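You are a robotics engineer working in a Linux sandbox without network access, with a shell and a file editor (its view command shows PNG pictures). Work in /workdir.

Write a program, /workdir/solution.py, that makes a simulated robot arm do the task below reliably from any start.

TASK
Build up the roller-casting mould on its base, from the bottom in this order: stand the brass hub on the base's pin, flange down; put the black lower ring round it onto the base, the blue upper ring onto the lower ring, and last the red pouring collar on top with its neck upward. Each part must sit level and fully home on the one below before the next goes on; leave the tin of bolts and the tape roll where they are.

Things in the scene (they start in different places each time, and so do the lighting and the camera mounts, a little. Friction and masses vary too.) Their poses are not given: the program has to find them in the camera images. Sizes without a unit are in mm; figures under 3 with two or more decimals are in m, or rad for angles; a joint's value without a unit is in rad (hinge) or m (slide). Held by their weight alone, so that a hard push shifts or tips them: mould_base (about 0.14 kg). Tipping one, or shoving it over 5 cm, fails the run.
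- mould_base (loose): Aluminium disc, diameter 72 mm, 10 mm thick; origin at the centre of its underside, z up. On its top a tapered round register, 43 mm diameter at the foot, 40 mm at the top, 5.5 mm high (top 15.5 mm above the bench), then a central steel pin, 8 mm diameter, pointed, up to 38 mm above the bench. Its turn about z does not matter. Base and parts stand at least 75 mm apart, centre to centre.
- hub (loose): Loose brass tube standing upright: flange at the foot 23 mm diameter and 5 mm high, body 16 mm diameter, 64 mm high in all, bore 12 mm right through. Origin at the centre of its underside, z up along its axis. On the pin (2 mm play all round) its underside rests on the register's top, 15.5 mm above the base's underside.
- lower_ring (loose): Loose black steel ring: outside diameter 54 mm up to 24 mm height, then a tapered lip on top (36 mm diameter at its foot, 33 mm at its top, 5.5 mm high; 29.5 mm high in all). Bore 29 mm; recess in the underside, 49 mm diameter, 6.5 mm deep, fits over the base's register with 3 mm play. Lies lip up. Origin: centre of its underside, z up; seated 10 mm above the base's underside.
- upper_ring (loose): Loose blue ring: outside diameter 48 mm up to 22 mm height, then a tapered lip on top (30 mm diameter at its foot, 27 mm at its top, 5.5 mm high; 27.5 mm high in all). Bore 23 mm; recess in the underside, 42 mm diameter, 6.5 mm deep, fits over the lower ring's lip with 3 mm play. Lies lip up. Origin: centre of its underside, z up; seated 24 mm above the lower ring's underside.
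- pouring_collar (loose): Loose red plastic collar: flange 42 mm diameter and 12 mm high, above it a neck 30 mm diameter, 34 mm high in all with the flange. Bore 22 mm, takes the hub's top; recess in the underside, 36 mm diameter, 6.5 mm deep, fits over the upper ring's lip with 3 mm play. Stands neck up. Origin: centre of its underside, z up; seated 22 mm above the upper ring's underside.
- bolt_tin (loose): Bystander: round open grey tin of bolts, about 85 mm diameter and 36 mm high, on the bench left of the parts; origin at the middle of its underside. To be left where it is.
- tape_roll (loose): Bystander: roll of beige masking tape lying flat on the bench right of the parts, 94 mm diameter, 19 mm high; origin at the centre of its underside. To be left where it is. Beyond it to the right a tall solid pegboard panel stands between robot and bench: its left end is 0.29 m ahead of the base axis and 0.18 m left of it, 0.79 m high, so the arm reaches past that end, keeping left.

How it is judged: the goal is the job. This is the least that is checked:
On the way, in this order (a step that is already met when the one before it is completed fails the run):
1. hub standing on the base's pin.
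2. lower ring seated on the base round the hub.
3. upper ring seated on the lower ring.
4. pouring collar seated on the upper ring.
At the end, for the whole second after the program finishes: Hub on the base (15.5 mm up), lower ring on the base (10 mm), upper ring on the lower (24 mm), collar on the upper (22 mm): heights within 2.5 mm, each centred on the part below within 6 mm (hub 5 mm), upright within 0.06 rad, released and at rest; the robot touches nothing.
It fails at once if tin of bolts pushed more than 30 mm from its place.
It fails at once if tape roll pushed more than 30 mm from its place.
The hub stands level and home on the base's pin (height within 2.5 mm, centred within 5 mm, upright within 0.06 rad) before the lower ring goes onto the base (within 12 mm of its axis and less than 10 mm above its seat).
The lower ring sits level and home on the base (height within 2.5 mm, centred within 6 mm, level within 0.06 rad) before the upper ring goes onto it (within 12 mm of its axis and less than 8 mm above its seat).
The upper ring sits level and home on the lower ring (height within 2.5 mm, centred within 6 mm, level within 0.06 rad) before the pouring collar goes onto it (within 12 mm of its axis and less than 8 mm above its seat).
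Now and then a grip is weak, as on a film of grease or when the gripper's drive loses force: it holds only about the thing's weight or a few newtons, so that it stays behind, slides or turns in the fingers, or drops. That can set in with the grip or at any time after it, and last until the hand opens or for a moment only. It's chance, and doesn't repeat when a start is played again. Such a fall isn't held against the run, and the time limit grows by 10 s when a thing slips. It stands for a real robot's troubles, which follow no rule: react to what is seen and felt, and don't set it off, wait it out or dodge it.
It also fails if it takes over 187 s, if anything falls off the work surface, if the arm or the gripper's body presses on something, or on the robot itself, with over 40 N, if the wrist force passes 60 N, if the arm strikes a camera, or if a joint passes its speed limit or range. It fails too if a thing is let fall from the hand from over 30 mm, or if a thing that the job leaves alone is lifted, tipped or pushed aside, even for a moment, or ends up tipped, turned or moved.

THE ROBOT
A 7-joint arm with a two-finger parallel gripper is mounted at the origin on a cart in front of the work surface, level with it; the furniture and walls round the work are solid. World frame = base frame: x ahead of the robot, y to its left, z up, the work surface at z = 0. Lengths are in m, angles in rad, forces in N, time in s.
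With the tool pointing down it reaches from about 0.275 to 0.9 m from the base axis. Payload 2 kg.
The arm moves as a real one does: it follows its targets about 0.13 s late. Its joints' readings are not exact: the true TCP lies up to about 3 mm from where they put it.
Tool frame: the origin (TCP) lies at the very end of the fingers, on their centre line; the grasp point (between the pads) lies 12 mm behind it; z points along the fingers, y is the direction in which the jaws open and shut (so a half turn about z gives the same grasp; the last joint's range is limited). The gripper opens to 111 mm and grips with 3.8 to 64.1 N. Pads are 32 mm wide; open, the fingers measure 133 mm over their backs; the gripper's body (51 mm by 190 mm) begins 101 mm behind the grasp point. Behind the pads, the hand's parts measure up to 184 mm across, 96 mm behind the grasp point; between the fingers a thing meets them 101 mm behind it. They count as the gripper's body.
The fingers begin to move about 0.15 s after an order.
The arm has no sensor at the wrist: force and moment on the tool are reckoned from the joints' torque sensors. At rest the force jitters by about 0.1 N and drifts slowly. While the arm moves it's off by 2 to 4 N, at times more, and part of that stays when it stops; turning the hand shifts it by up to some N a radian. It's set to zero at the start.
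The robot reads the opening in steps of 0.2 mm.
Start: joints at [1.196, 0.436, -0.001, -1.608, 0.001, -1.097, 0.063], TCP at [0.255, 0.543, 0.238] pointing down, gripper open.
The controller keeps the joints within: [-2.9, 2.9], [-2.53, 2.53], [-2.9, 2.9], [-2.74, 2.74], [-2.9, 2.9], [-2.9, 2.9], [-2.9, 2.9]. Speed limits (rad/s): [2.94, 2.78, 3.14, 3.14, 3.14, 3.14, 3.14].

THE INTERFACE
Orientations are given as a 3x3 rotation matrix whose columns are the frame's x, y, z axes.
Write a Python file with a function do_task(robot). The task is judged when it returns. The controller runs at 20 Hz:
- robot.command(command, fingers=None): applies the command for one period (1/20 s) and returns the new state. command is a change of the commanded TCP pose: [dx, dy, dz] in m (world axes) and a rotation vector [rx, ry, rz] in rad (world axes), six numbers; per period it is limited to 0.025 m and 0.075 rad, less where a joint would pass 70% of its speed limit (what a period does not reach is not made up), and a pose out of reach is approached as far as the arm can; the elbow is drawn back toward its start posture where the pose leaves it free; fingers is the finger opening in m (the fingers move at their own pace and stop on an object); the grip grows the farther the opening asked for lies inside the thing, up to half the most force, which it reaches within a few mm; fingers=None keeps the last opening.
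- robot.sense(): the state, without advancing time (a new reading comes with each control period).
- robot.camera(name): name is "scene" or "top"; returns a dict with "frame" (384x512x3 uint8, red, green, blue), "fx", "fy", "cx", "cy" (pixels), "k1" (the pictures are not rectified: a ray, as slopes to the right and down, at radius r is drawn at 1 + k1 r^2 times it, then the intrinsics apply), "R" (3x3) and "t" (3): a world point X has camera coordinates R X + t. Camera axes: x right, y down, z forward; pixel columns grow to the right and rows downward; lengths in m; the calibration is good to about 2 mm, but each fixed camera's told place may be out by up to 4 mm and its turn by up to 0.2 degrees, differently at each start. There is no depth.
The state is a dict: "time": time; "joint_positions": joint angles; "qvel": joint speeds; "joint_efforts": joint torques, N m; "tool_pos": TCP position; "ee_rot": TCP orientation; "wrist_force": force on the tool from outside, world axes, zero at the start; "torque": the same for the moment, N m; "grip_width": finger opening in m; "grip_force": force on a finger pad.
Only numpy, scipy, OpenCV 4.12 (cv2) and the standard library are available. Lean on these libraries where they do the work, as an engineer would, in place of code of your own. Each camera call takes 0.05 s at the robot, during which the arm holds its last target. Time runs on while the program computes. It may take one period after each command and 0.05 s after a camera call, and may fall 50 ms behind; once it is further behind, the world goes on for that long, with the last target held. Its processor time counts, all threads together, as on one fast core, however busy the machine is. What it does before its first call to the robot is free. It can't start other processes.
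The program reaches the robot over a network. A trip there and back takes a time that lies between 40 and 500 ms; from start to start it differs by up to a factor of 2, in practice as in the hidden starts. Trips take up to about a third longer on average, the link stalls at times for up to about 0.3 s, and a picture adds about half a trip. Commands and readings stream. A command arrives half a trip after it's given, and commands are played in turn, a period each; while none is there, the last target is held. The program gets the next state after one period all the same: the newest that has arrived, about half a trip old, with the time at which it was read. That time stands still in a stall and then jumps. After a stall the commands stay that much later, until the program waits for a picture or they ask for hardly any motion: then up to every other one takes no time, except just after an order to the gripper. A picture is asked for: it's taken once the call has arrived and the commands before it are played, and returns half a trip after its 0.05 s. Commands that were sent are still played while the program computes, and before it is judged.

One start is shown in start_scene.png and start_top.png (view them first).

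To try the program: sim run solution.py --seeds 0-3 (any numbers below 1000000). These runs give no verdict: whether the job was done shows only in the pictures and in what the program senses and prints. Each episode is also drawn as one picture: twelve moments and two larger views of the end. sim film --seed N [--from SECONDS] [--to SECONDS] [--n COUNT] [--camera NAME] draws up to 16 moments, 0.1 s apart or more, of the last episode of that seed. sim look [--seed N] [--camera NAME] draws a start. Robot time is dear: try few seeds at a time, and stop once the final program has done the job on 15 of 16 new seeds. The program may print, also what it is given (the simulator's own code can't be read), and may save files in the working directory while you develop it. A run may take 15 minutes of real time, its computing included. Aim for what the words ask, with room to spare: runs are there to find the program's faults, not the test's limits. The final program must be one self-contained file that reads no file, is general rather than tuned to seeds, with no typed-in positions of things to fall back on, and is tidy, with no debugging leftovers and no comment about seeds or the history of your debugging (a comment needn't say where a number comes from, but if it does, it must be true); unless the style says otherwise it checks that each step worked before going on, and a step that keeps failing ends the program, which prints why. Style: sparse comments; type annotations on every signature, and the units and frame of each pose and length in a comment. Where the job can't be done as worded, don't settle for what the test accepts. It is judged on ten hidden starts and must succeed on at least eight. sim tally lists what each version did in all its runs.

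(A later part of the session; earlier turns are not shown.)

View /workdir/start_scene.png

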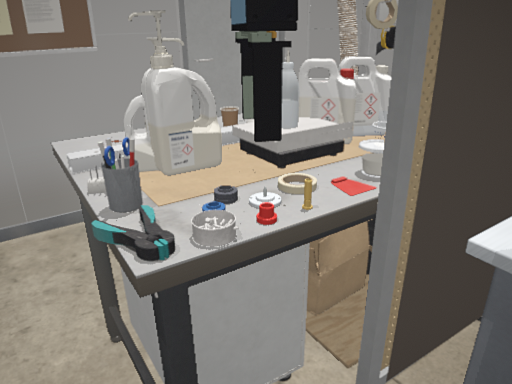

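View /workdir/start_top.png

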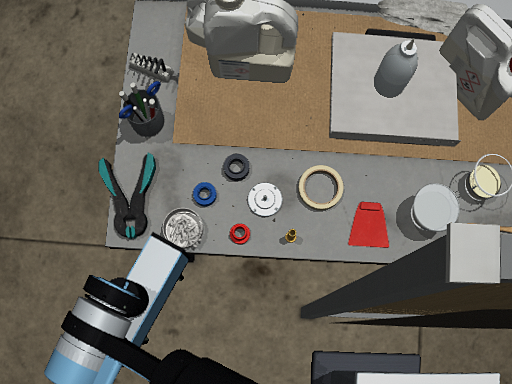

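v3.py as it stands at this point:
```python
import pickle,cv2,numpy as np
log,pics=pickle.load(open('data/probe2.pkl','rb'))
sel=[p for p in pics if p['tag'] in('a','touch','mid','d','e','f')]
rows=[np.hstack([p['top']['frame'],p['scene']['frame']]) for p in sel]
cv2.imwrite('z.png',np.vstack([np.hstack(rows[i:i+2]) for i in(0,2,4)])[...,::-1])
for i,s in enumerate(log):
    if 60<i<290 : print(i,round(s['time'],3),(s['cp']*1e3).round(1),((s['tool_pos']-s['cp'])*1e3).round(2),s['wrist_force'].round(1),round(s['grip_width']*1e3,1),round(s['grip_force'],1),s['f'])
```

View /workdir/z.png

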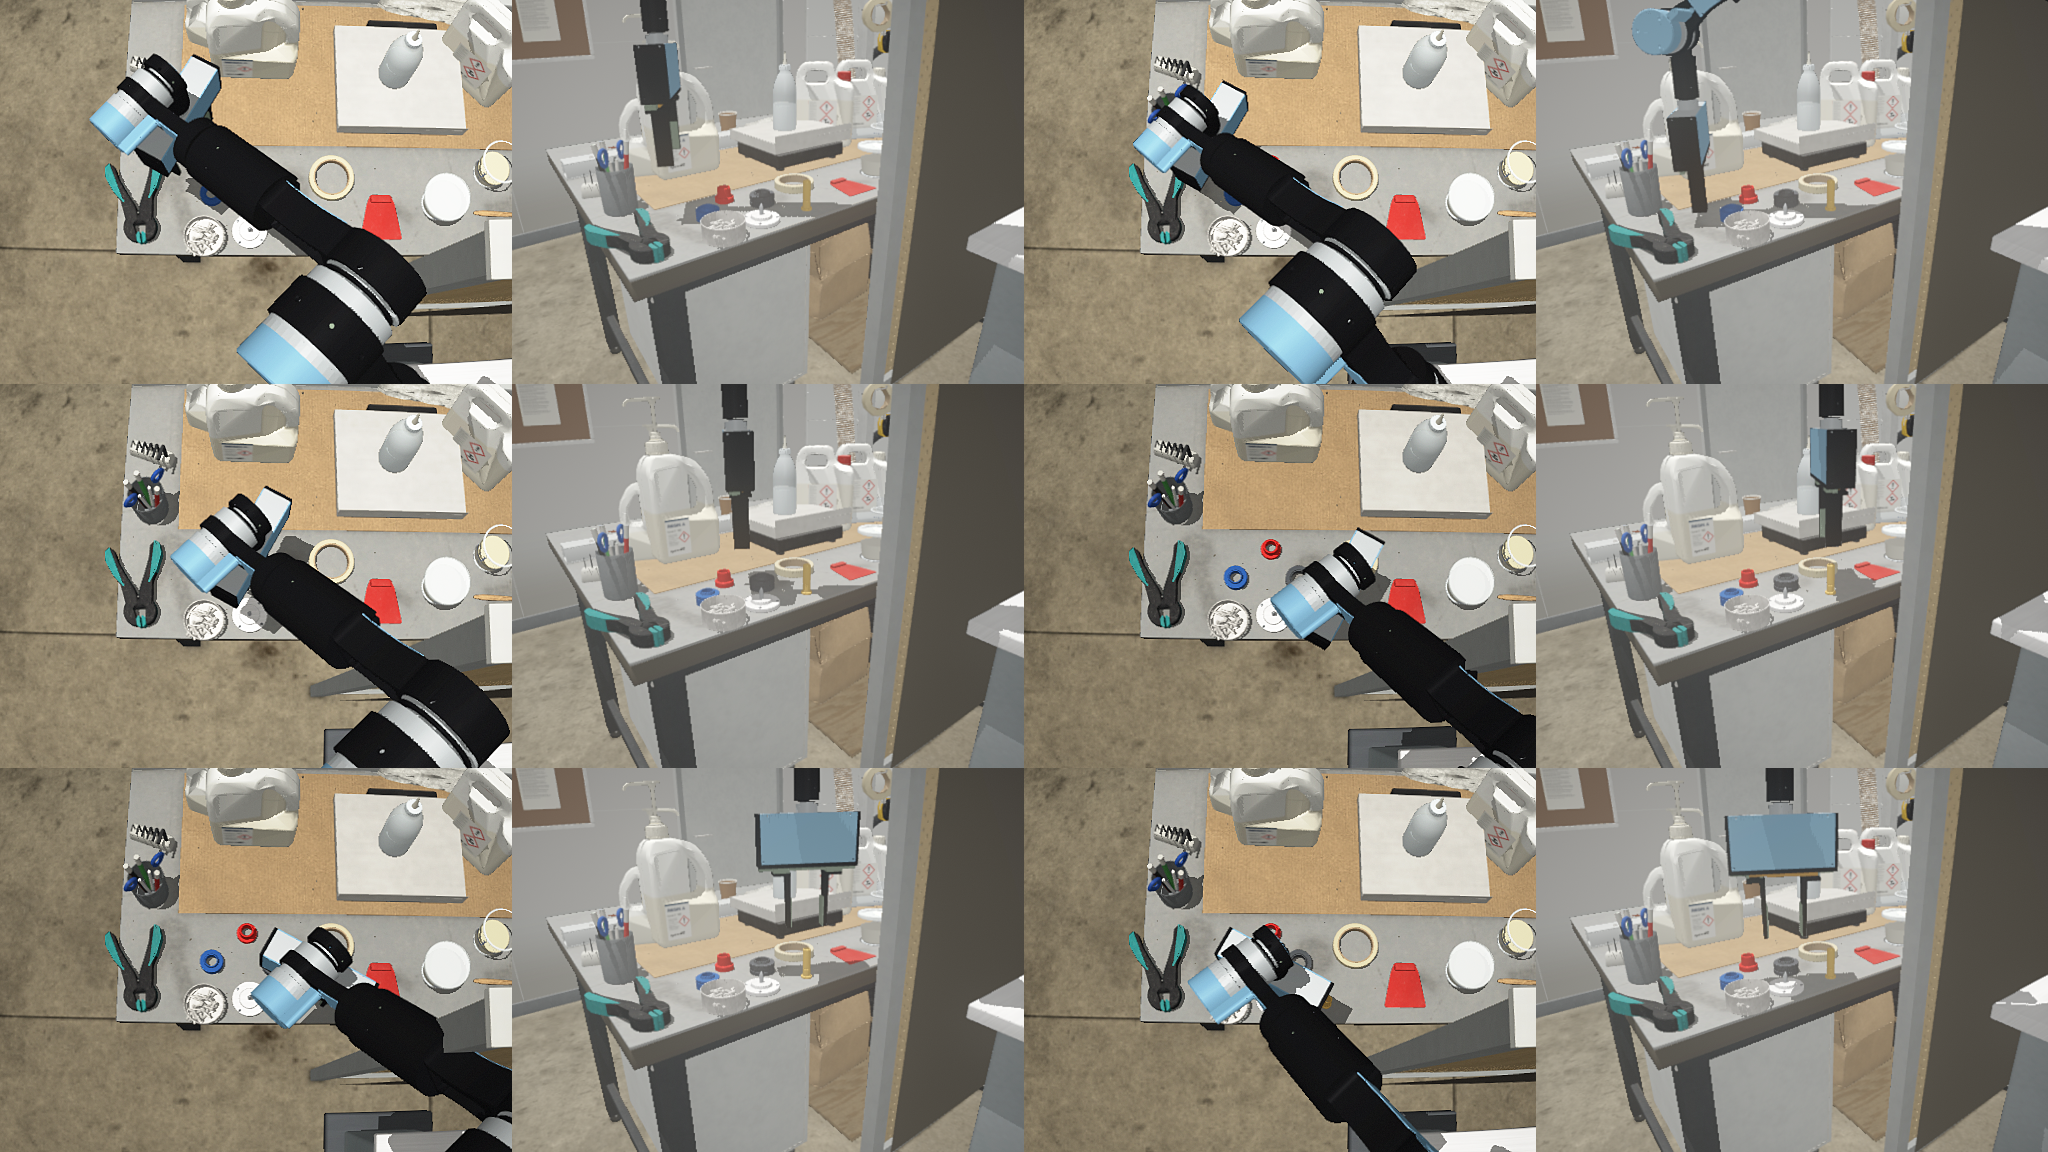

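```bash
cd /workdir; cat > kin.py <<'E'
import pickle,cv2,glob,numpy as np
from scipy.optimize import least_squares
from scipy.spatial.transform import Rotation as Ro
log,pics=pickle.load(open('data/probe2.pkl','rb'))
Q=np.array([s['joint_positions'] for s in log[::4]]);P=np.array([s['tool_pos'] for s in log[::4]]);RR=np.array([s['ee_rot'] for s in log[::4]])
def fk(q,L,sg):
    R=np.eye(3)[None].repeat(len(q),0);p=np.zeros((len(q),3));out=[]
    for i,a in enumerate('zyzyzyz'):
        R=R@Ro.from_euler(a,q[:,i]*sg[i]).as_matrix(); out.append(p.copy()); p=p+R@L[i]
    return p,R,out
sg=[1,1,1,-1,1,-1,1]
def mk(x): return np.array([[0,0,x[0]],[0,0,0],[x[4],x[5],x[1]],[0,0,0],[x[6],x[7],x[2]],[x[8],x[9],0],[0,0,x[3]]])
r=least_squares(lambda x:(fk(Q,mk(x),sg)[0]-P).ravel(),[.3,.4,.4,.3,0,0,0,0,0,0]);print(r.x.round(4),np.abs(r.fun).max())
for p in pics:
    _,_,o=fk(p['s']['joint_positions'][None],mk(r.x),sg); e,w=o[3][0],o[5][0]
    ts=np.linspace(0,1,101)[:,None]; L=e+ts*(w-e); d=np.linalg.norm(L[:,:2]-[.29,.18],axis=1);i=d.argmin()
    print(p['tag'],e.round(3),w.round(3),d[i].round(3),L[i].round(3))
for s in log[-215:-60:5]: print(round(s['time'],2),s['joint_positions'].round(2),s['wrist_force'].round(1),s['joint_efforts'].round(1))
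def proj(c,X):
    q=X@c['R'].T+c['t']; p=q[...,:2]/q[...,2:]; p=p*(1+c['k1']*(p**2).sum(-1,keepdims=True))
    return p*[c['fx'],c['fy']]+[c['cx'],c['cy']]
ims=[]
for p in pics:
  if p['tag'] in 'def':
    im=p['top']['frame'][...,::-1].copy(); im=cv2.resize(im,None,fx=2,fy=2)
    _,_,o=fk(p['s']['joint_positions'][None],mk(r.x),sg); e,w=o[3][0],o[5][0]
    for X in e+np.linspace(0,1,11)[:,None]*(w-e): cv2.circle(im,tuple((proj(p['top'],X)*2).astype(int)),3,(0,0,255),-1)
    for z in np.arange(0,.8,.1): cv2.circle(im,tuple((proj(p['top'],np.array([.29,.18,z]))*2).astype(int)),3,(0,255,0),-1)
    ims.append(im[250:,350:])
cv2.imwrite('z.png',np.hstack(ims))
E
python3 kin.py
```

View /workdir/z.png

```text
[ 1.0991  0.5359  0.4155  1.1413  0.0036  0.0209  0.0184 -0.9734 -0.0088
  0.9136] 0.023950596744094263
a [0.282 0.294 1.448] [ 1.256 -0.076  1.262] 0.103 [0.33  0.275 1.439]
closed [0.283 0.29  1.45 ] [ 1.261 -0.071  1.263] 0.101 [0.323 0.276 1.442]
touch [0.312 0.318 1.398] [ 1.267 -0.065  1.146] 0.136 [0.341 0.306 1.39 ]
mid [0.227 0.233 1.525] [ 1.134 -0.239  1.253] 0.018 [0.3   0.195 1.504]
b [0.181 0.214 1.556] [ 1.07  -0.274  1.253] 0.023 [0.278 0.161 1.523]
c [0.178 0.199 1.565] [ 1.024 -0.354  1.252] 0.046 [0.262 0.143 1.533]
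d [0.176 0.187 1.57 ] [ 0.987 -0.414  1.252] 0.063 [0.249 0.133 1.541]
e [0.186 0.138 1.583] [ 1.075 -0.338  1.264] 0.086 [0.248 0.105 1.561]
f [0.152 0.304 1.514] [ 0.965 -0.312  1.232] 0.016 [0.299 0.193 1.463]
29.82 [ 0.77  0.51 -0.04 -1.86  0.03 -0.77 -0.36] [-1.2  2.8 -0.6] [ -4.3 -42.3  -6.6   8.4  -0.6   0.1  -0.1]
30.08 [ 0.76  0.51 -0.04 -1.87  0.03 -0.76 -0.36] [ 0.3  1.1 -0.2] [ -4.4 -47.8  -5.5   8.7  -0.1   0.1  -0.1]
30.32 [ 0.75  0.5  -0.04 -1.88  0.03 -0.76 -0.37] [ 0.3  1.3 -0.6] [ -3.5 -45.   -5.4   8.7  -0.2   0.1  -0.1]
30.54 [ 0.75  0.5  -0.04 -1.89  0.03 -0.75 -0.38] [-0.1  1.2 -0.5] [ -1.2 -42.6  -5.1   9.8  -0.4   0.1  -0.2]
30.75 [ 0.74  0.5  -0.05 -1.9   0.03 -0.75 -0.39] [-1.2  2.6  0.6] [ -5.2 -45.4  -6.6   8.5  -0.6   0.1  -0.1]
31.01 [ 0.74  0.49 -0.05 -1.9   0.03 -0.75 -0.4 ] [ 0.1  1.  -0.5] [ -2.6 -43.6  -5.3   9.1  -0.2   0.1  -0.1]
31.32 [ 0.73  0.49 -0.05 -1.91  0.03 -0.75 -0.41] [ 0.8  1.4 -1.1] [ -0.9 -43.4  -5.3   8.7  -0.2  -0.2  -0.2]
32.78 [ 0.74  0.49 -0.05 -1.91  0.04 -0.75 -0.41] [ 0.6  0.9 -0.2] [  2.8 -33.   -5.2  11.1  -0.2  -0.1  -0.1]
33.07 [ 0.74  0.49 -0.05 -1.91  0.04 -0.75 -0.41] [ 0.4  1.  -0.1] [  2.1 -32.4  -4.9  11.3  -0.2  -0.1  -0.2]
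33.33 [ 0.73  0.49 -0.05 -1.91  0.03 -0.75 -0.44] [ 0.9  1.8 -0.5] [ -6.7 -47.    0.3   7.5  -1.2  -0.2  -0.2]
33.58 [ 0.71  0.48 -0.02 -1.91  0.02 -0.74 -0.52] [-1.5  0.8 -1.6] [ -5.  -45.1  -0.3  10.   -1.5   0.6  -0. ]
33.82 [ 0.7   0.48 -0.   -1.92  0.   -0.74 -0.6 ] [-1.3  1.2  0.4] [ -8.9 -45.9   1.5   9.   -1.5   0.4  -0.2]
34.05 [ 0.67  0.47  0.04 -1.93 -0.02 -0.74 -0.75] [-2.1  1.3 -1.1] [ -5.  -44.5  -0.5   9.9  -1.6   0.5  -0.1]
34.27 [ 0.64  0.47  0.07 -1.94 -0.05 -0.74 -0.91] [-3.1  1.3 -0.2] [ -4.9 -43.9  -0.7  10.2  -1.8   0.7  -0.2]
34.52 [ 0.61  0.46  0.12 -1.95 -0.07 -0.74 -1.1 ] [-4.5  0.2  0.9] [ -4.3 -43.1  -0.3  11.   -1.9   1.3  -0.1]
34.83 [ 0.57  0.45  0.16 -1.96 -0.1  -0.74 -1.34] [-5.6 -1.5 -0.5] [ -2.2 -43.3  -0.2  12.5  -1.8   1.8  -0.1]
35.04 [ 0.55  0.45  0.19 -1.97 -0.12 -0.74 -1.49] [-6.1 -0.6 -0.1] [ -3.5 -43.4  -0.3  12.4  -2.2   1.6  -0.2]
35.3 [ 0.54  0.45  0.21 -1.97 -0.13 -0.74 -1.65] [-7.6 -3.1 -0.7] [ -7.9 -41.6  -2.   13.8  -2.    2.5  -0.3]
35.57 [ 0.54  0.44  0.21 -1.97 -0.13 -0.74 -1.77] [-7.3 -5.3 -0.7] [ -1.8 -40.   -4.7  15.1  -1.4   2.9  -0.1]
35.82 [ 0.55  0.44  0.2  -1.97 -0.12 -0.74 -1.82] [-9.6 -4.  -0.2] [  3.2 -30.3  -3.6  18.3  -1.4   2.9  -0.3]
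37.57 [ 0.59  0.45  0.14 -1.95 -0.09 -0.74 -1.86] [-7.2 -4.   0.7] [ -3.6 -35.   -2.7  16.6  -0.8   2.3  -0.1]
37.8 [ 0.59  0.45  0.14 -1.95 -0.09 -0.74 -1.86] [-7.6 -4.2  1. ] [ -3.3 -35.4  -2.7  16.7  -0.9   2.3  -0.2]
38.03 [ 0.6   0.46  0.13 -1.95 -0.08 -0.74 -1.86] [-7.9 -2.9 -0.1] [  5.2 -30.7  -4.3  16.9  -1.2   2.1  -0.1]
38.29 [ 0.62  0.46  0.1  -1.94 -0.07 -0.74 -1.83] [-5.7 -4.2 -1.1] [  4.1 -32.9  -3.7  16.8  -0.5   1.8   0.1]
38.58 [ 0.65  0.47  0.07 -1.93 -0.04 -0.74 -1.75] [-6.6 -4.4 -0.6] [  4.1 -32.8  -4.1  17.1  -0.6   2.    0.1]
38.79 [ 0.68  0.48  0.03 -1.91 -0.02 -0.75 -1.67] [-6.3 -4.9 -1.8] [  4.1 -33.8  -4.2  17.4  -0.5   2.    0.1]
39.01 [ 0.72  0.49 -0.   -1.9   0.   -0.75 -1.57] [-6.5 -2.9  0.4] [  3.  -33.   -5.3  16.1  -0.8   1.7   0. ]
39.33 [ 0.75  0.5  -0.04 -1.88  0.03 -0.76 -1.43] [-6.  -1.8 -1. ] [  7.7 -30.1  -7.7  16.2  -0.8   1.4   0.2]
39.57 [ 0.79  0.52 -0.08 -1.86  0.06 -0.77 -1.28] [-4.1 -0.4 -1.4] [  2.1 -34.8  -6.8  14.4  -0.7   0.6   0.1]
39.77 [ 0.82  0.53 -0.12 -1.84  0.09 -0.77 -1.13] [-4.9 -1.6 -0. ] [  2.3 -34.6  -6.5  15.   -0.5   1.2   0.2]
40.02 [ 0.86  0.55 -0.16 -1.82  0.12 -0.78 -0.94] [-2.3 -1.1 -0.9] [  2.7 -35.5  -6.5  13.9  -0.2   0.3   0.2]
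```

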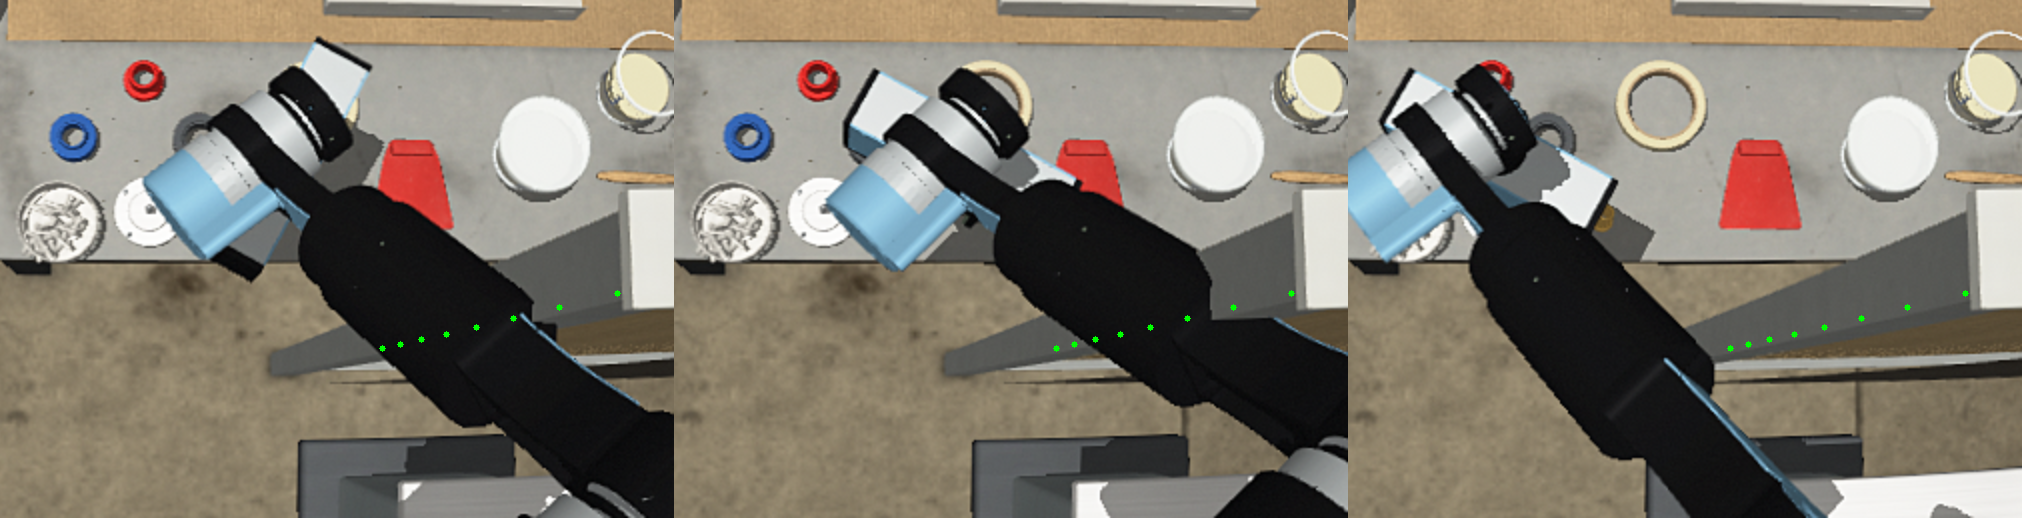

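```bash
cd /workdir; python3 - <<'E'
import re
s=open('kin.py').read()
s=s.replace("sg=[1,1,1,-1,1,-1,1]","""import itertools
res=[]
for sg in itertools.product([1,-1],repeat=7):
    D=fk(Q,np.zeros((7,3)),sg)[1].transpose(0,2,1)@RR
    res.append((D.std(0).sum(),sg))
res.sort();print(res[:4]);sg=[r[1] for r in res[:4] if r[1][0]==1 and r[1][1]==1][0]""")
s=s.replace("for s in log[-215","for s in [] and log[-215")
s=s.replace("def mk(x): return np.array([[0,0,x[0]],[0,0,0],[x[4],x[5],x[1]],[0,0,0],[x[6],x[7],x[2]],[x[8],x[9],0],[0,0,x[3]]])","def mk(x): return np.array([[0,0,x[0]],[0,x[7],0],[x[4],x[5],x[1]],[0,0,0],[x[6],0,x[2]],[x[8],x[9],0],[0,0,x[3]]])")
open('kin.py','w').write(s)
E
python3 kin.py
```

View /workdir/z.png

```text
[(np.float64(1.4579758478066977e-15), (1, 1, 1, -1, 1, -1, 1)), (np.float64(0.004480474372662), (1, -1, 1, 1, 1, 1, 1)), (np.float64(0.6269296856249245), (-1, -1, -1, 1, -1, 1, 1)), (np.float64(0.6271696666150467), (-1, 1, -1, -1, -1, -1, 1))]
[ 0.3076  0.5282  0.4222  0.3553 -0.     -0.078  -0.      0.09   -0.
 -0.05  ] 4.440892098500626e-16
a [0.286 0.286 0.648] [0.542 0.574 0.476] 0.106 [0.286 0.286 0.648]
closed [0.288 0.283 0.648] [0.542 0.573 0.476] 0.103 [0.288 0.283 0.648]
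touch [0.316 0.309 0.596] [0.542 0.573 0.356] 0.132 [0.316 0.309 0.596]
mid [0.229 0.223 0.728] [0.465 0.456 0.466] 0.073 [0.239 0.233 0.717]
b [0.181 0.203 0.761] [0.395 0.416 0.466] 0.093 [0.224 0.245 0.702]
c [0.177 0.185 0.77 ] [0.397 0.378 0.466] 0.079 [0.238 0.239 0.685]
d [0.174 0.173 0.776] [0.399 0.349 0.466] 0.066 [0.25  0.233 0.67 ]
e [0.199 0.137 0.778] [0.394 0.344 0.466] 0.037 [0.263 0.205 0.675]
f [0.138 0.275 0.738] [0.401 0.461 0.466] 0.165 [0.193 0.314 0.681]
```

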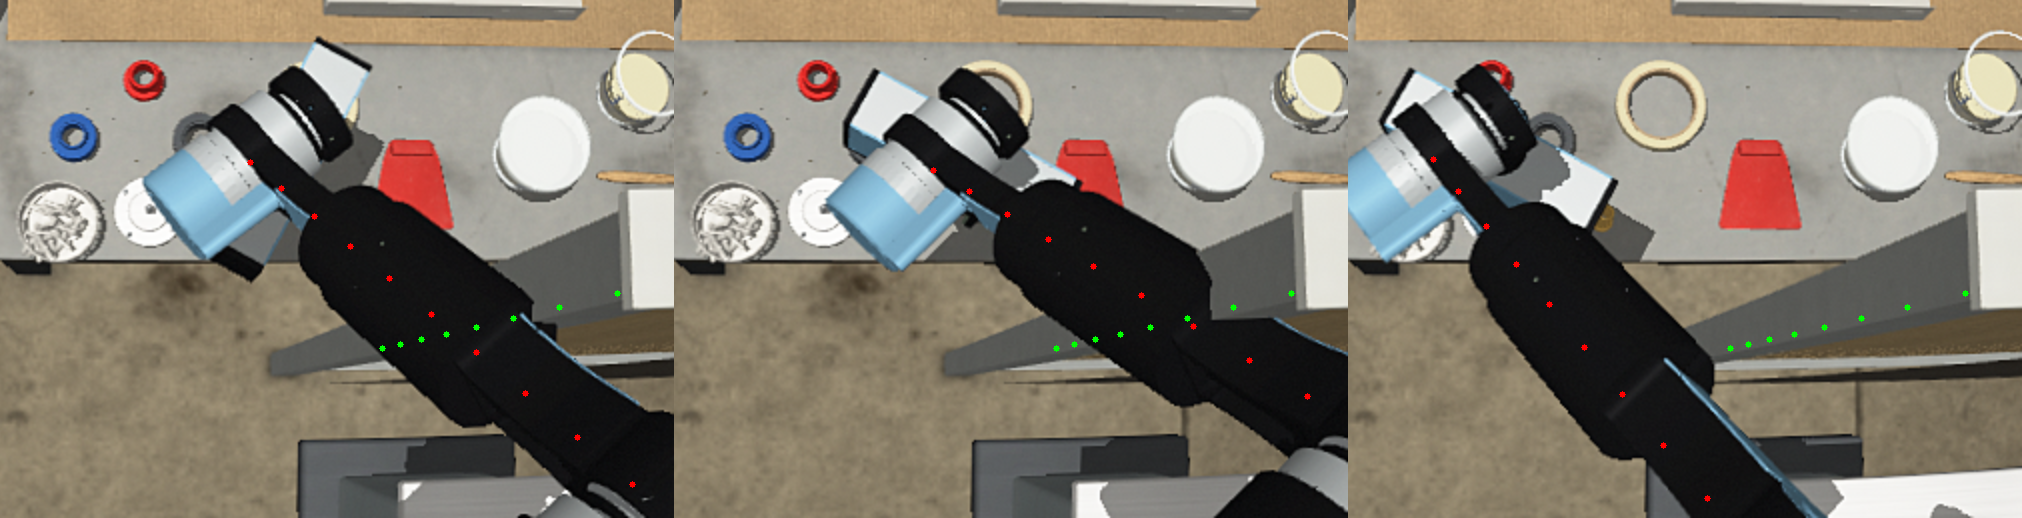

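```bash
cd /workdir; cat > kin2.py <<'E'
import numpy as np
from scipy.spatial.transform import Rotation as Ro
L=np.array([[0,0,.3076],[0,.09,0],[0,-.078,.5282],[0,0,0],[0,0,.4222],[0,-.05,0],[0,0,.3553]]);sg=[1,1,1,-1,1,-1,1]
q0=np.array([1.196,0.436,-0.001,-1.608,0.001,-1.097,0.063])
def fk(q):
    R=np.eye(3);p=np.zeros(3);o=[];ax=[]
    for i,a in enumerate('zyzyzyz'):
        R=R@Ro.from_euler(a,q[i]*sg[i]).as_matrix(); o.append(p.copy());ax.append(R[:,'xyz'.index(a)]*sg[i]); p=p+R@L[i]
    J=np.array([np.r_[np.cross(a,p-x),a] for a,x in zip(ax,o)]).T
    return p,R,o,J
def down(yaw):
    y=np.array([np.cos(yaw),np.sin(yaw),0]); z=np.array([0,0,-1.]); return np.column_stack([np.cross(y,z),y,z])
Rt=fk(q0)[1].T@np.array([[.4248,.9053,0],[.9053,-.4248,0],[0,0,-1]])
def ik(p,Rd,q,k=.2,n=40):
    q=q.copy()
    for i in range(n):
        P,R,o,J=fk(q); e=np.r_[p-P,Ro.from_matrix(Rd@(R@Rt).T).as_rotvec()]; Jp=np.linalg.pinv(J)
        q+=.5*Jp@e+k*(np.eye(7)-Jp@J)@(q0-q)
    return q
def clr(q):
    o=fk(q)[2];Ls=o[3]+np.linspace(0,1,101)[:,None]*(o[5]-o[3]);return np.linalg.norm(Ls[:,:2]-[.29,.18],axis=1).min()
if __name__=='__main__':
  for p in ([.43,.31,.11],[.43,.31,.01],[.43,.29,.01],[.52,.36,.01],[.58,.43,.01],[.43,.42,.11],[.52,.52,.01],[.21,.54,.22]):
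    q=q0;print(p)
    for yaw in (0.3,-.5,-1,-1.5,-2.07,-2.6,-3.2,-3.7,-4.):
        q=ik(np.array(p),down(yaw),q); print('  ',yaw,q.round(2),clr(q).round(3))
E
python3 kin2.py
```

```bash
cd /workdir; cat > col.py <<'E'
import pickle,glob,cv2,numpy as np
fs=sorted(glob.glob('data/start*.pkl'))
def proj(c,X):
    q=X@c['R'].T+c['t']; p=q[...,:2]/q[...,2:]; p=p*(1+c['k1']*(p**2).sum(-1,keepdims=True))
    return p*[c['fx'],c['fy']]+[c['cx'],c['cy']]
for cam,(sl) in (('top',np.s_[120:280,140:380]),('scene',np.s_[130:270,150:360])):
  rows=[]
  for f in [fs[i] for i in (0,1,2,4,6,8)]:
    im=pickle.load(open(f,'rb'))[cam]['frame'][sl]
    h=cv2.cvtColor(im.astype(np.float32)/255,cv2.COLOR_RGB2HSV)
    S=cv2.applyColorMap((h[...,1]*255).astype(np.uint8),cv2.COLORMAP_TURBO);V=cv2.applyColorMap((h[...,2]*255).astype(np.uint8),cv2.COLORMAP_TURBO)
    H=cv2.applyColorMap((np.clip((h[...,0]-20)/40,0,1)*255).astype(np.uint8),cv2.COLORMAP_TURBO)
    rows.append(np.hstack([im[...,::-1],S,V,H]))
  cv2.imwrite(cam[0]+'.png',cv2.resize(np.vstack(rows),None,fx=2,fy=2,interpolation=0))
E
python3 col.py
```

View /workdir/t.png

View /workdir/s.png

```text
[0.43, 0.31, 0.11]
   0.3 [ 0.6   0.46  0.12 -1.95 -0.08 -0.74 -1.1 ] 0.045
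   -0.5 [ 0.75  0.49 -0.07 -1.9   0.05 -0.75 -0.42] 0.068
   -1 [ 0.83  0.52 -0.19 -1.87  0.14 -0.76 -0.  ] 0.084
   -1.5 [ 0.92  0.56 -0.31 -1.84  0.24 -0.77  0.41] 0.1
   -2.07 [ 1.01  0.61 -0.46 -1.81  0.36 -0.8   0.88] 0.12
   -2.6 [ 1.09  0.67 -0.59 -1.78  0.48 -0.84  1.3 ] 0.138
   -3.2 [ 1.16  0.75 -0.73 -1.75  0.62 -0.89  1.79] 0.156
   -3.7 [ 1.21  0.81 -0.83 -1.73  0.72 -0.94  2.21] 0.169
   -4.0 [ 1.23  0.84 -0.89 -1.72  0.78 -0.97  2.47] 0.175
[0.43, 0.31, 0.01]
   0.3 [ 0.54  0.61  0.21 -2.04 -0.24 -0.52 -0.96] 0.018
   -0.5 [ 0.7   0.64 -0.   -1.97  0.   -0.53 -0.38] 0.06
   -1 [ 0.79  0.68 -0.13 -1.93  0.16 -0.54 -0.02] 0.087
   -1.5 [ 0.88  0.71 -0.26 -1.89  0.32 -0.57  0.34] 0.113
   -2.07 [ 0.97  0.76 -0.4  -1.86  0.48 -0.62  0.77] 0.138
   -2.6 [ 1.03  0.82 -0.51 -1.83  0.62 -0.67  1.18] 0.157
   -3.2 [ 1.1   0.88 -0.63 -1.8   0.75 -0.73  1.68] 0.174
   -3.7 [ 1.14  0.93 -0.72 -1.78  0.85 -0.78  2.1 ] 0.184
   -4.0 [ 1.16  0.95 -0.76 -1.77  0.9  -0.81  2.37] 0.189
[0.43, 0.29, 0.01]
   0.3 [ 0.51  0.6   0.21 -2.07 -0.24 -0.5  -0.98] 0.01
   -0.5 [ 0.67  0.63 -0.   -2.    0.   -0.51 -0.41] 0.05
   -1 [ 0.76  0.66 -0.13 -1.96  0.16 -0.53 -0.05] 0.076
   -1.5 [ 0.85  0.7  -0.26 -1.92  0.32 -0.56  0.31] 0.101
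   -2.07 [ 0.94  0.75 -0.4  -1.88  0.49 -0.6   0.73] 0.125
   -2.6 [ 1.01  0.81 -0.52 -1.85  0.63 -0.65  1.14] 0.144
   -3.2 [ 1.07  0.87 -0.63 -1.83  0.76 -0.71  1.63] 0.16
   -3.7 [ 1.11  0.92 -0.72 -1.81  0.86 -0.76  2.06] 0.17
   -4.0 [ 1.14  0.94 -0.77 -1.8   0.91 -0.79  2.32] 0.175
[0.52, 0.36, 0.01]
   0.3 [ 0.51  0.72  0.22 -1.76 -0.23 -0.68 -1.01] 0.021
   -0.5 [ 0.65  0.75  0.02 -1.7  -0.02 -0.69 -0.39] 0.05
   -1 [ 0.73  0.78 -0.1  -1.67  0.11 -0.7   0.  ] 0.079
   -1.5 [ 0.81  0.82 -0.22 -1.63  0.25 -0.72  0.4 ] 0.107
   -2.07 [ 0.88  0.86 -0.35 -1.6   0.39 -0.76  0.86] 0.139
   -2.6 [ 0.94  0.9  -0.46 -1.57  0.51 -0.79  1.29] 0.164
   -3.2 [ 0.99  0.95 -0.57 -1.54  0.64 -0.84  1.81] 0.187
   -3.7 [ 1.03  1.   -0.65 -1.52  0.72 -0.88  2.25] 0.202
   -4.0 [ 1.05  1.02 -0.7  -1.51  0.77 -0.9   2.52] 0.21
[0.58, 0.43, 0.01]
   0.3 [ 0.55  0.84  0.24 -1.49 -0.24 -0.84 -1.  ] 0.065
   -0.5 [ 0.66  0.87  0.05 -1.44 -0.05 -0.84 -0.34] 0.081
   -1 [ 0.73  0.89 -0.06 -1.4   0.07 -0.85  0.07] 0.1
   -1.5 [ 0.79  0.92 -0.17 -1.37  0.18 -0.86  0.49] 0.121
   -2.07 [ 0.85  0.95 -0.29 -1.34  0.31 -0.89  0.98] 0.146
   -2.6 [ 0.89  0.99 -0.39 -1.31  0.42 -0.92  1.44] 0.167
   -3.2 [ 0.94  1.03 -0.5  -1.29  0.53 -0.95  1.97] 0.19
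   -3.7 [ 0.97  1.06 -0.57 -1.27  0.61 -0.98  2.42] 0.206
   -4.0 [ 0.98  1.08 -0.62 -1.26  0.66 -1.    2.7 ] 0.215
[0.43, 0.42, 0.11]
   0.3 [ 0.72  0.55  0.16 -1.78 -0.11 -0.83 -0.93] 0.078
   -0.5 [ 0.86  0.58 -0.03 -1.73  0.02 -0.83 -0.25] 0.112
   -1 [ 0.94  0.61 -0.15 -1.7   0.12 -0.84  0.17] 0.133
   -1.5 [ 1.02  0.65 -0.27 -1.67  0.22 -0.86  0.58] 0.155
   -2.07 [ 1.1   0.7  -0.41 -1.63  0.34 -0.88  1.06] 0.179
   -2.6 [ 1.17  0.75 -0.53 -1.6   0.45 -0.92  1.5 ] 0.2
   -3.2 [ 1.23  0.81 -0.66 -1.57  0.57 -0.96  2.01] 0.221
   -3.7 [ 1.27  0.86 -0.76 -1.56  0.67 -1.    2.44] 0.236
   -4.0 [ 1.29  0.89 -0.82 -1.55  0.72 -1.03  2.7 ] 0.243
[0.52, 0.52, 0.01]
   0.3 [ 0.7   0.86  0.23 -1.45 -0.23 -0.86 -0.86] 0.097
   -0.5 [ 0.81  0.88  0.05 -1.39 -0.05 -0.86 -0.2 ] 0.127
   -1 [ 0.87  0.91 -0.06 -1.36  0.07 -0.87  0.22] 0.148
   -1.5 [ 0.93  0.94 -0.17 -1.33  0.18 -0.89  0.64] 0.171
   -2.07 [ 0.99  0.97 -0.29 -1.3   0.3  -0.91  1.13] 0.195
   -2.6 [ 1.03  1.01 -0.39 -1.27  0.41 -0.94  1.6 ] 0.216
   -3.2 [ 1.07  1.05 -0.49 -1.25  0.52 -0.97  2.13] 0.238
   -3.7 [ 1.1   1.08 -0.57 -1.23  0.6  -1.    2.59] 0.254
   -4.0 [ 1.12  1.1  -0.61 -1.22  0.64 -1.02  2.86] 0.263
[0.21, 0.54, 0.22]
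   0.3 [ 1.15  0.39  0.15 -1.72 -0.07 -1.03 -0.54] 0.214
   -0.5 [ 1.28  0.42 -0.02 -1.68  0.01 -1.04  0.19] 0.237
   -1 [ 1.36  0.45 -0.13 -1.66  0.06 -1.04  0.64] 0.252
   -1.5 [ 1.44  0.48 -0.25 -1.63  0.13 -1.05  1.08] 0.27
   -2.07 [ 1.54  0.53 -0.41 -1.59  0.23 -1.07  1.57] 0.294
   -2.6 [ 1.64  0.59 -0.58 -1.56  0.35 -1.09  2.01] 0.318
   -3.2 [ 1.72  0.68 -0.76 -1.53  0.5  -1.14  2.49] 0.345
   -3.7 [ 1.77  0.75 -0.9  -1.5   0.62 -1.19  2.9 ] 0.364
   -4.0 [ 1.8   0.8  -0.97 -1.49  0.68 -1.22  3.16] 0.372
```

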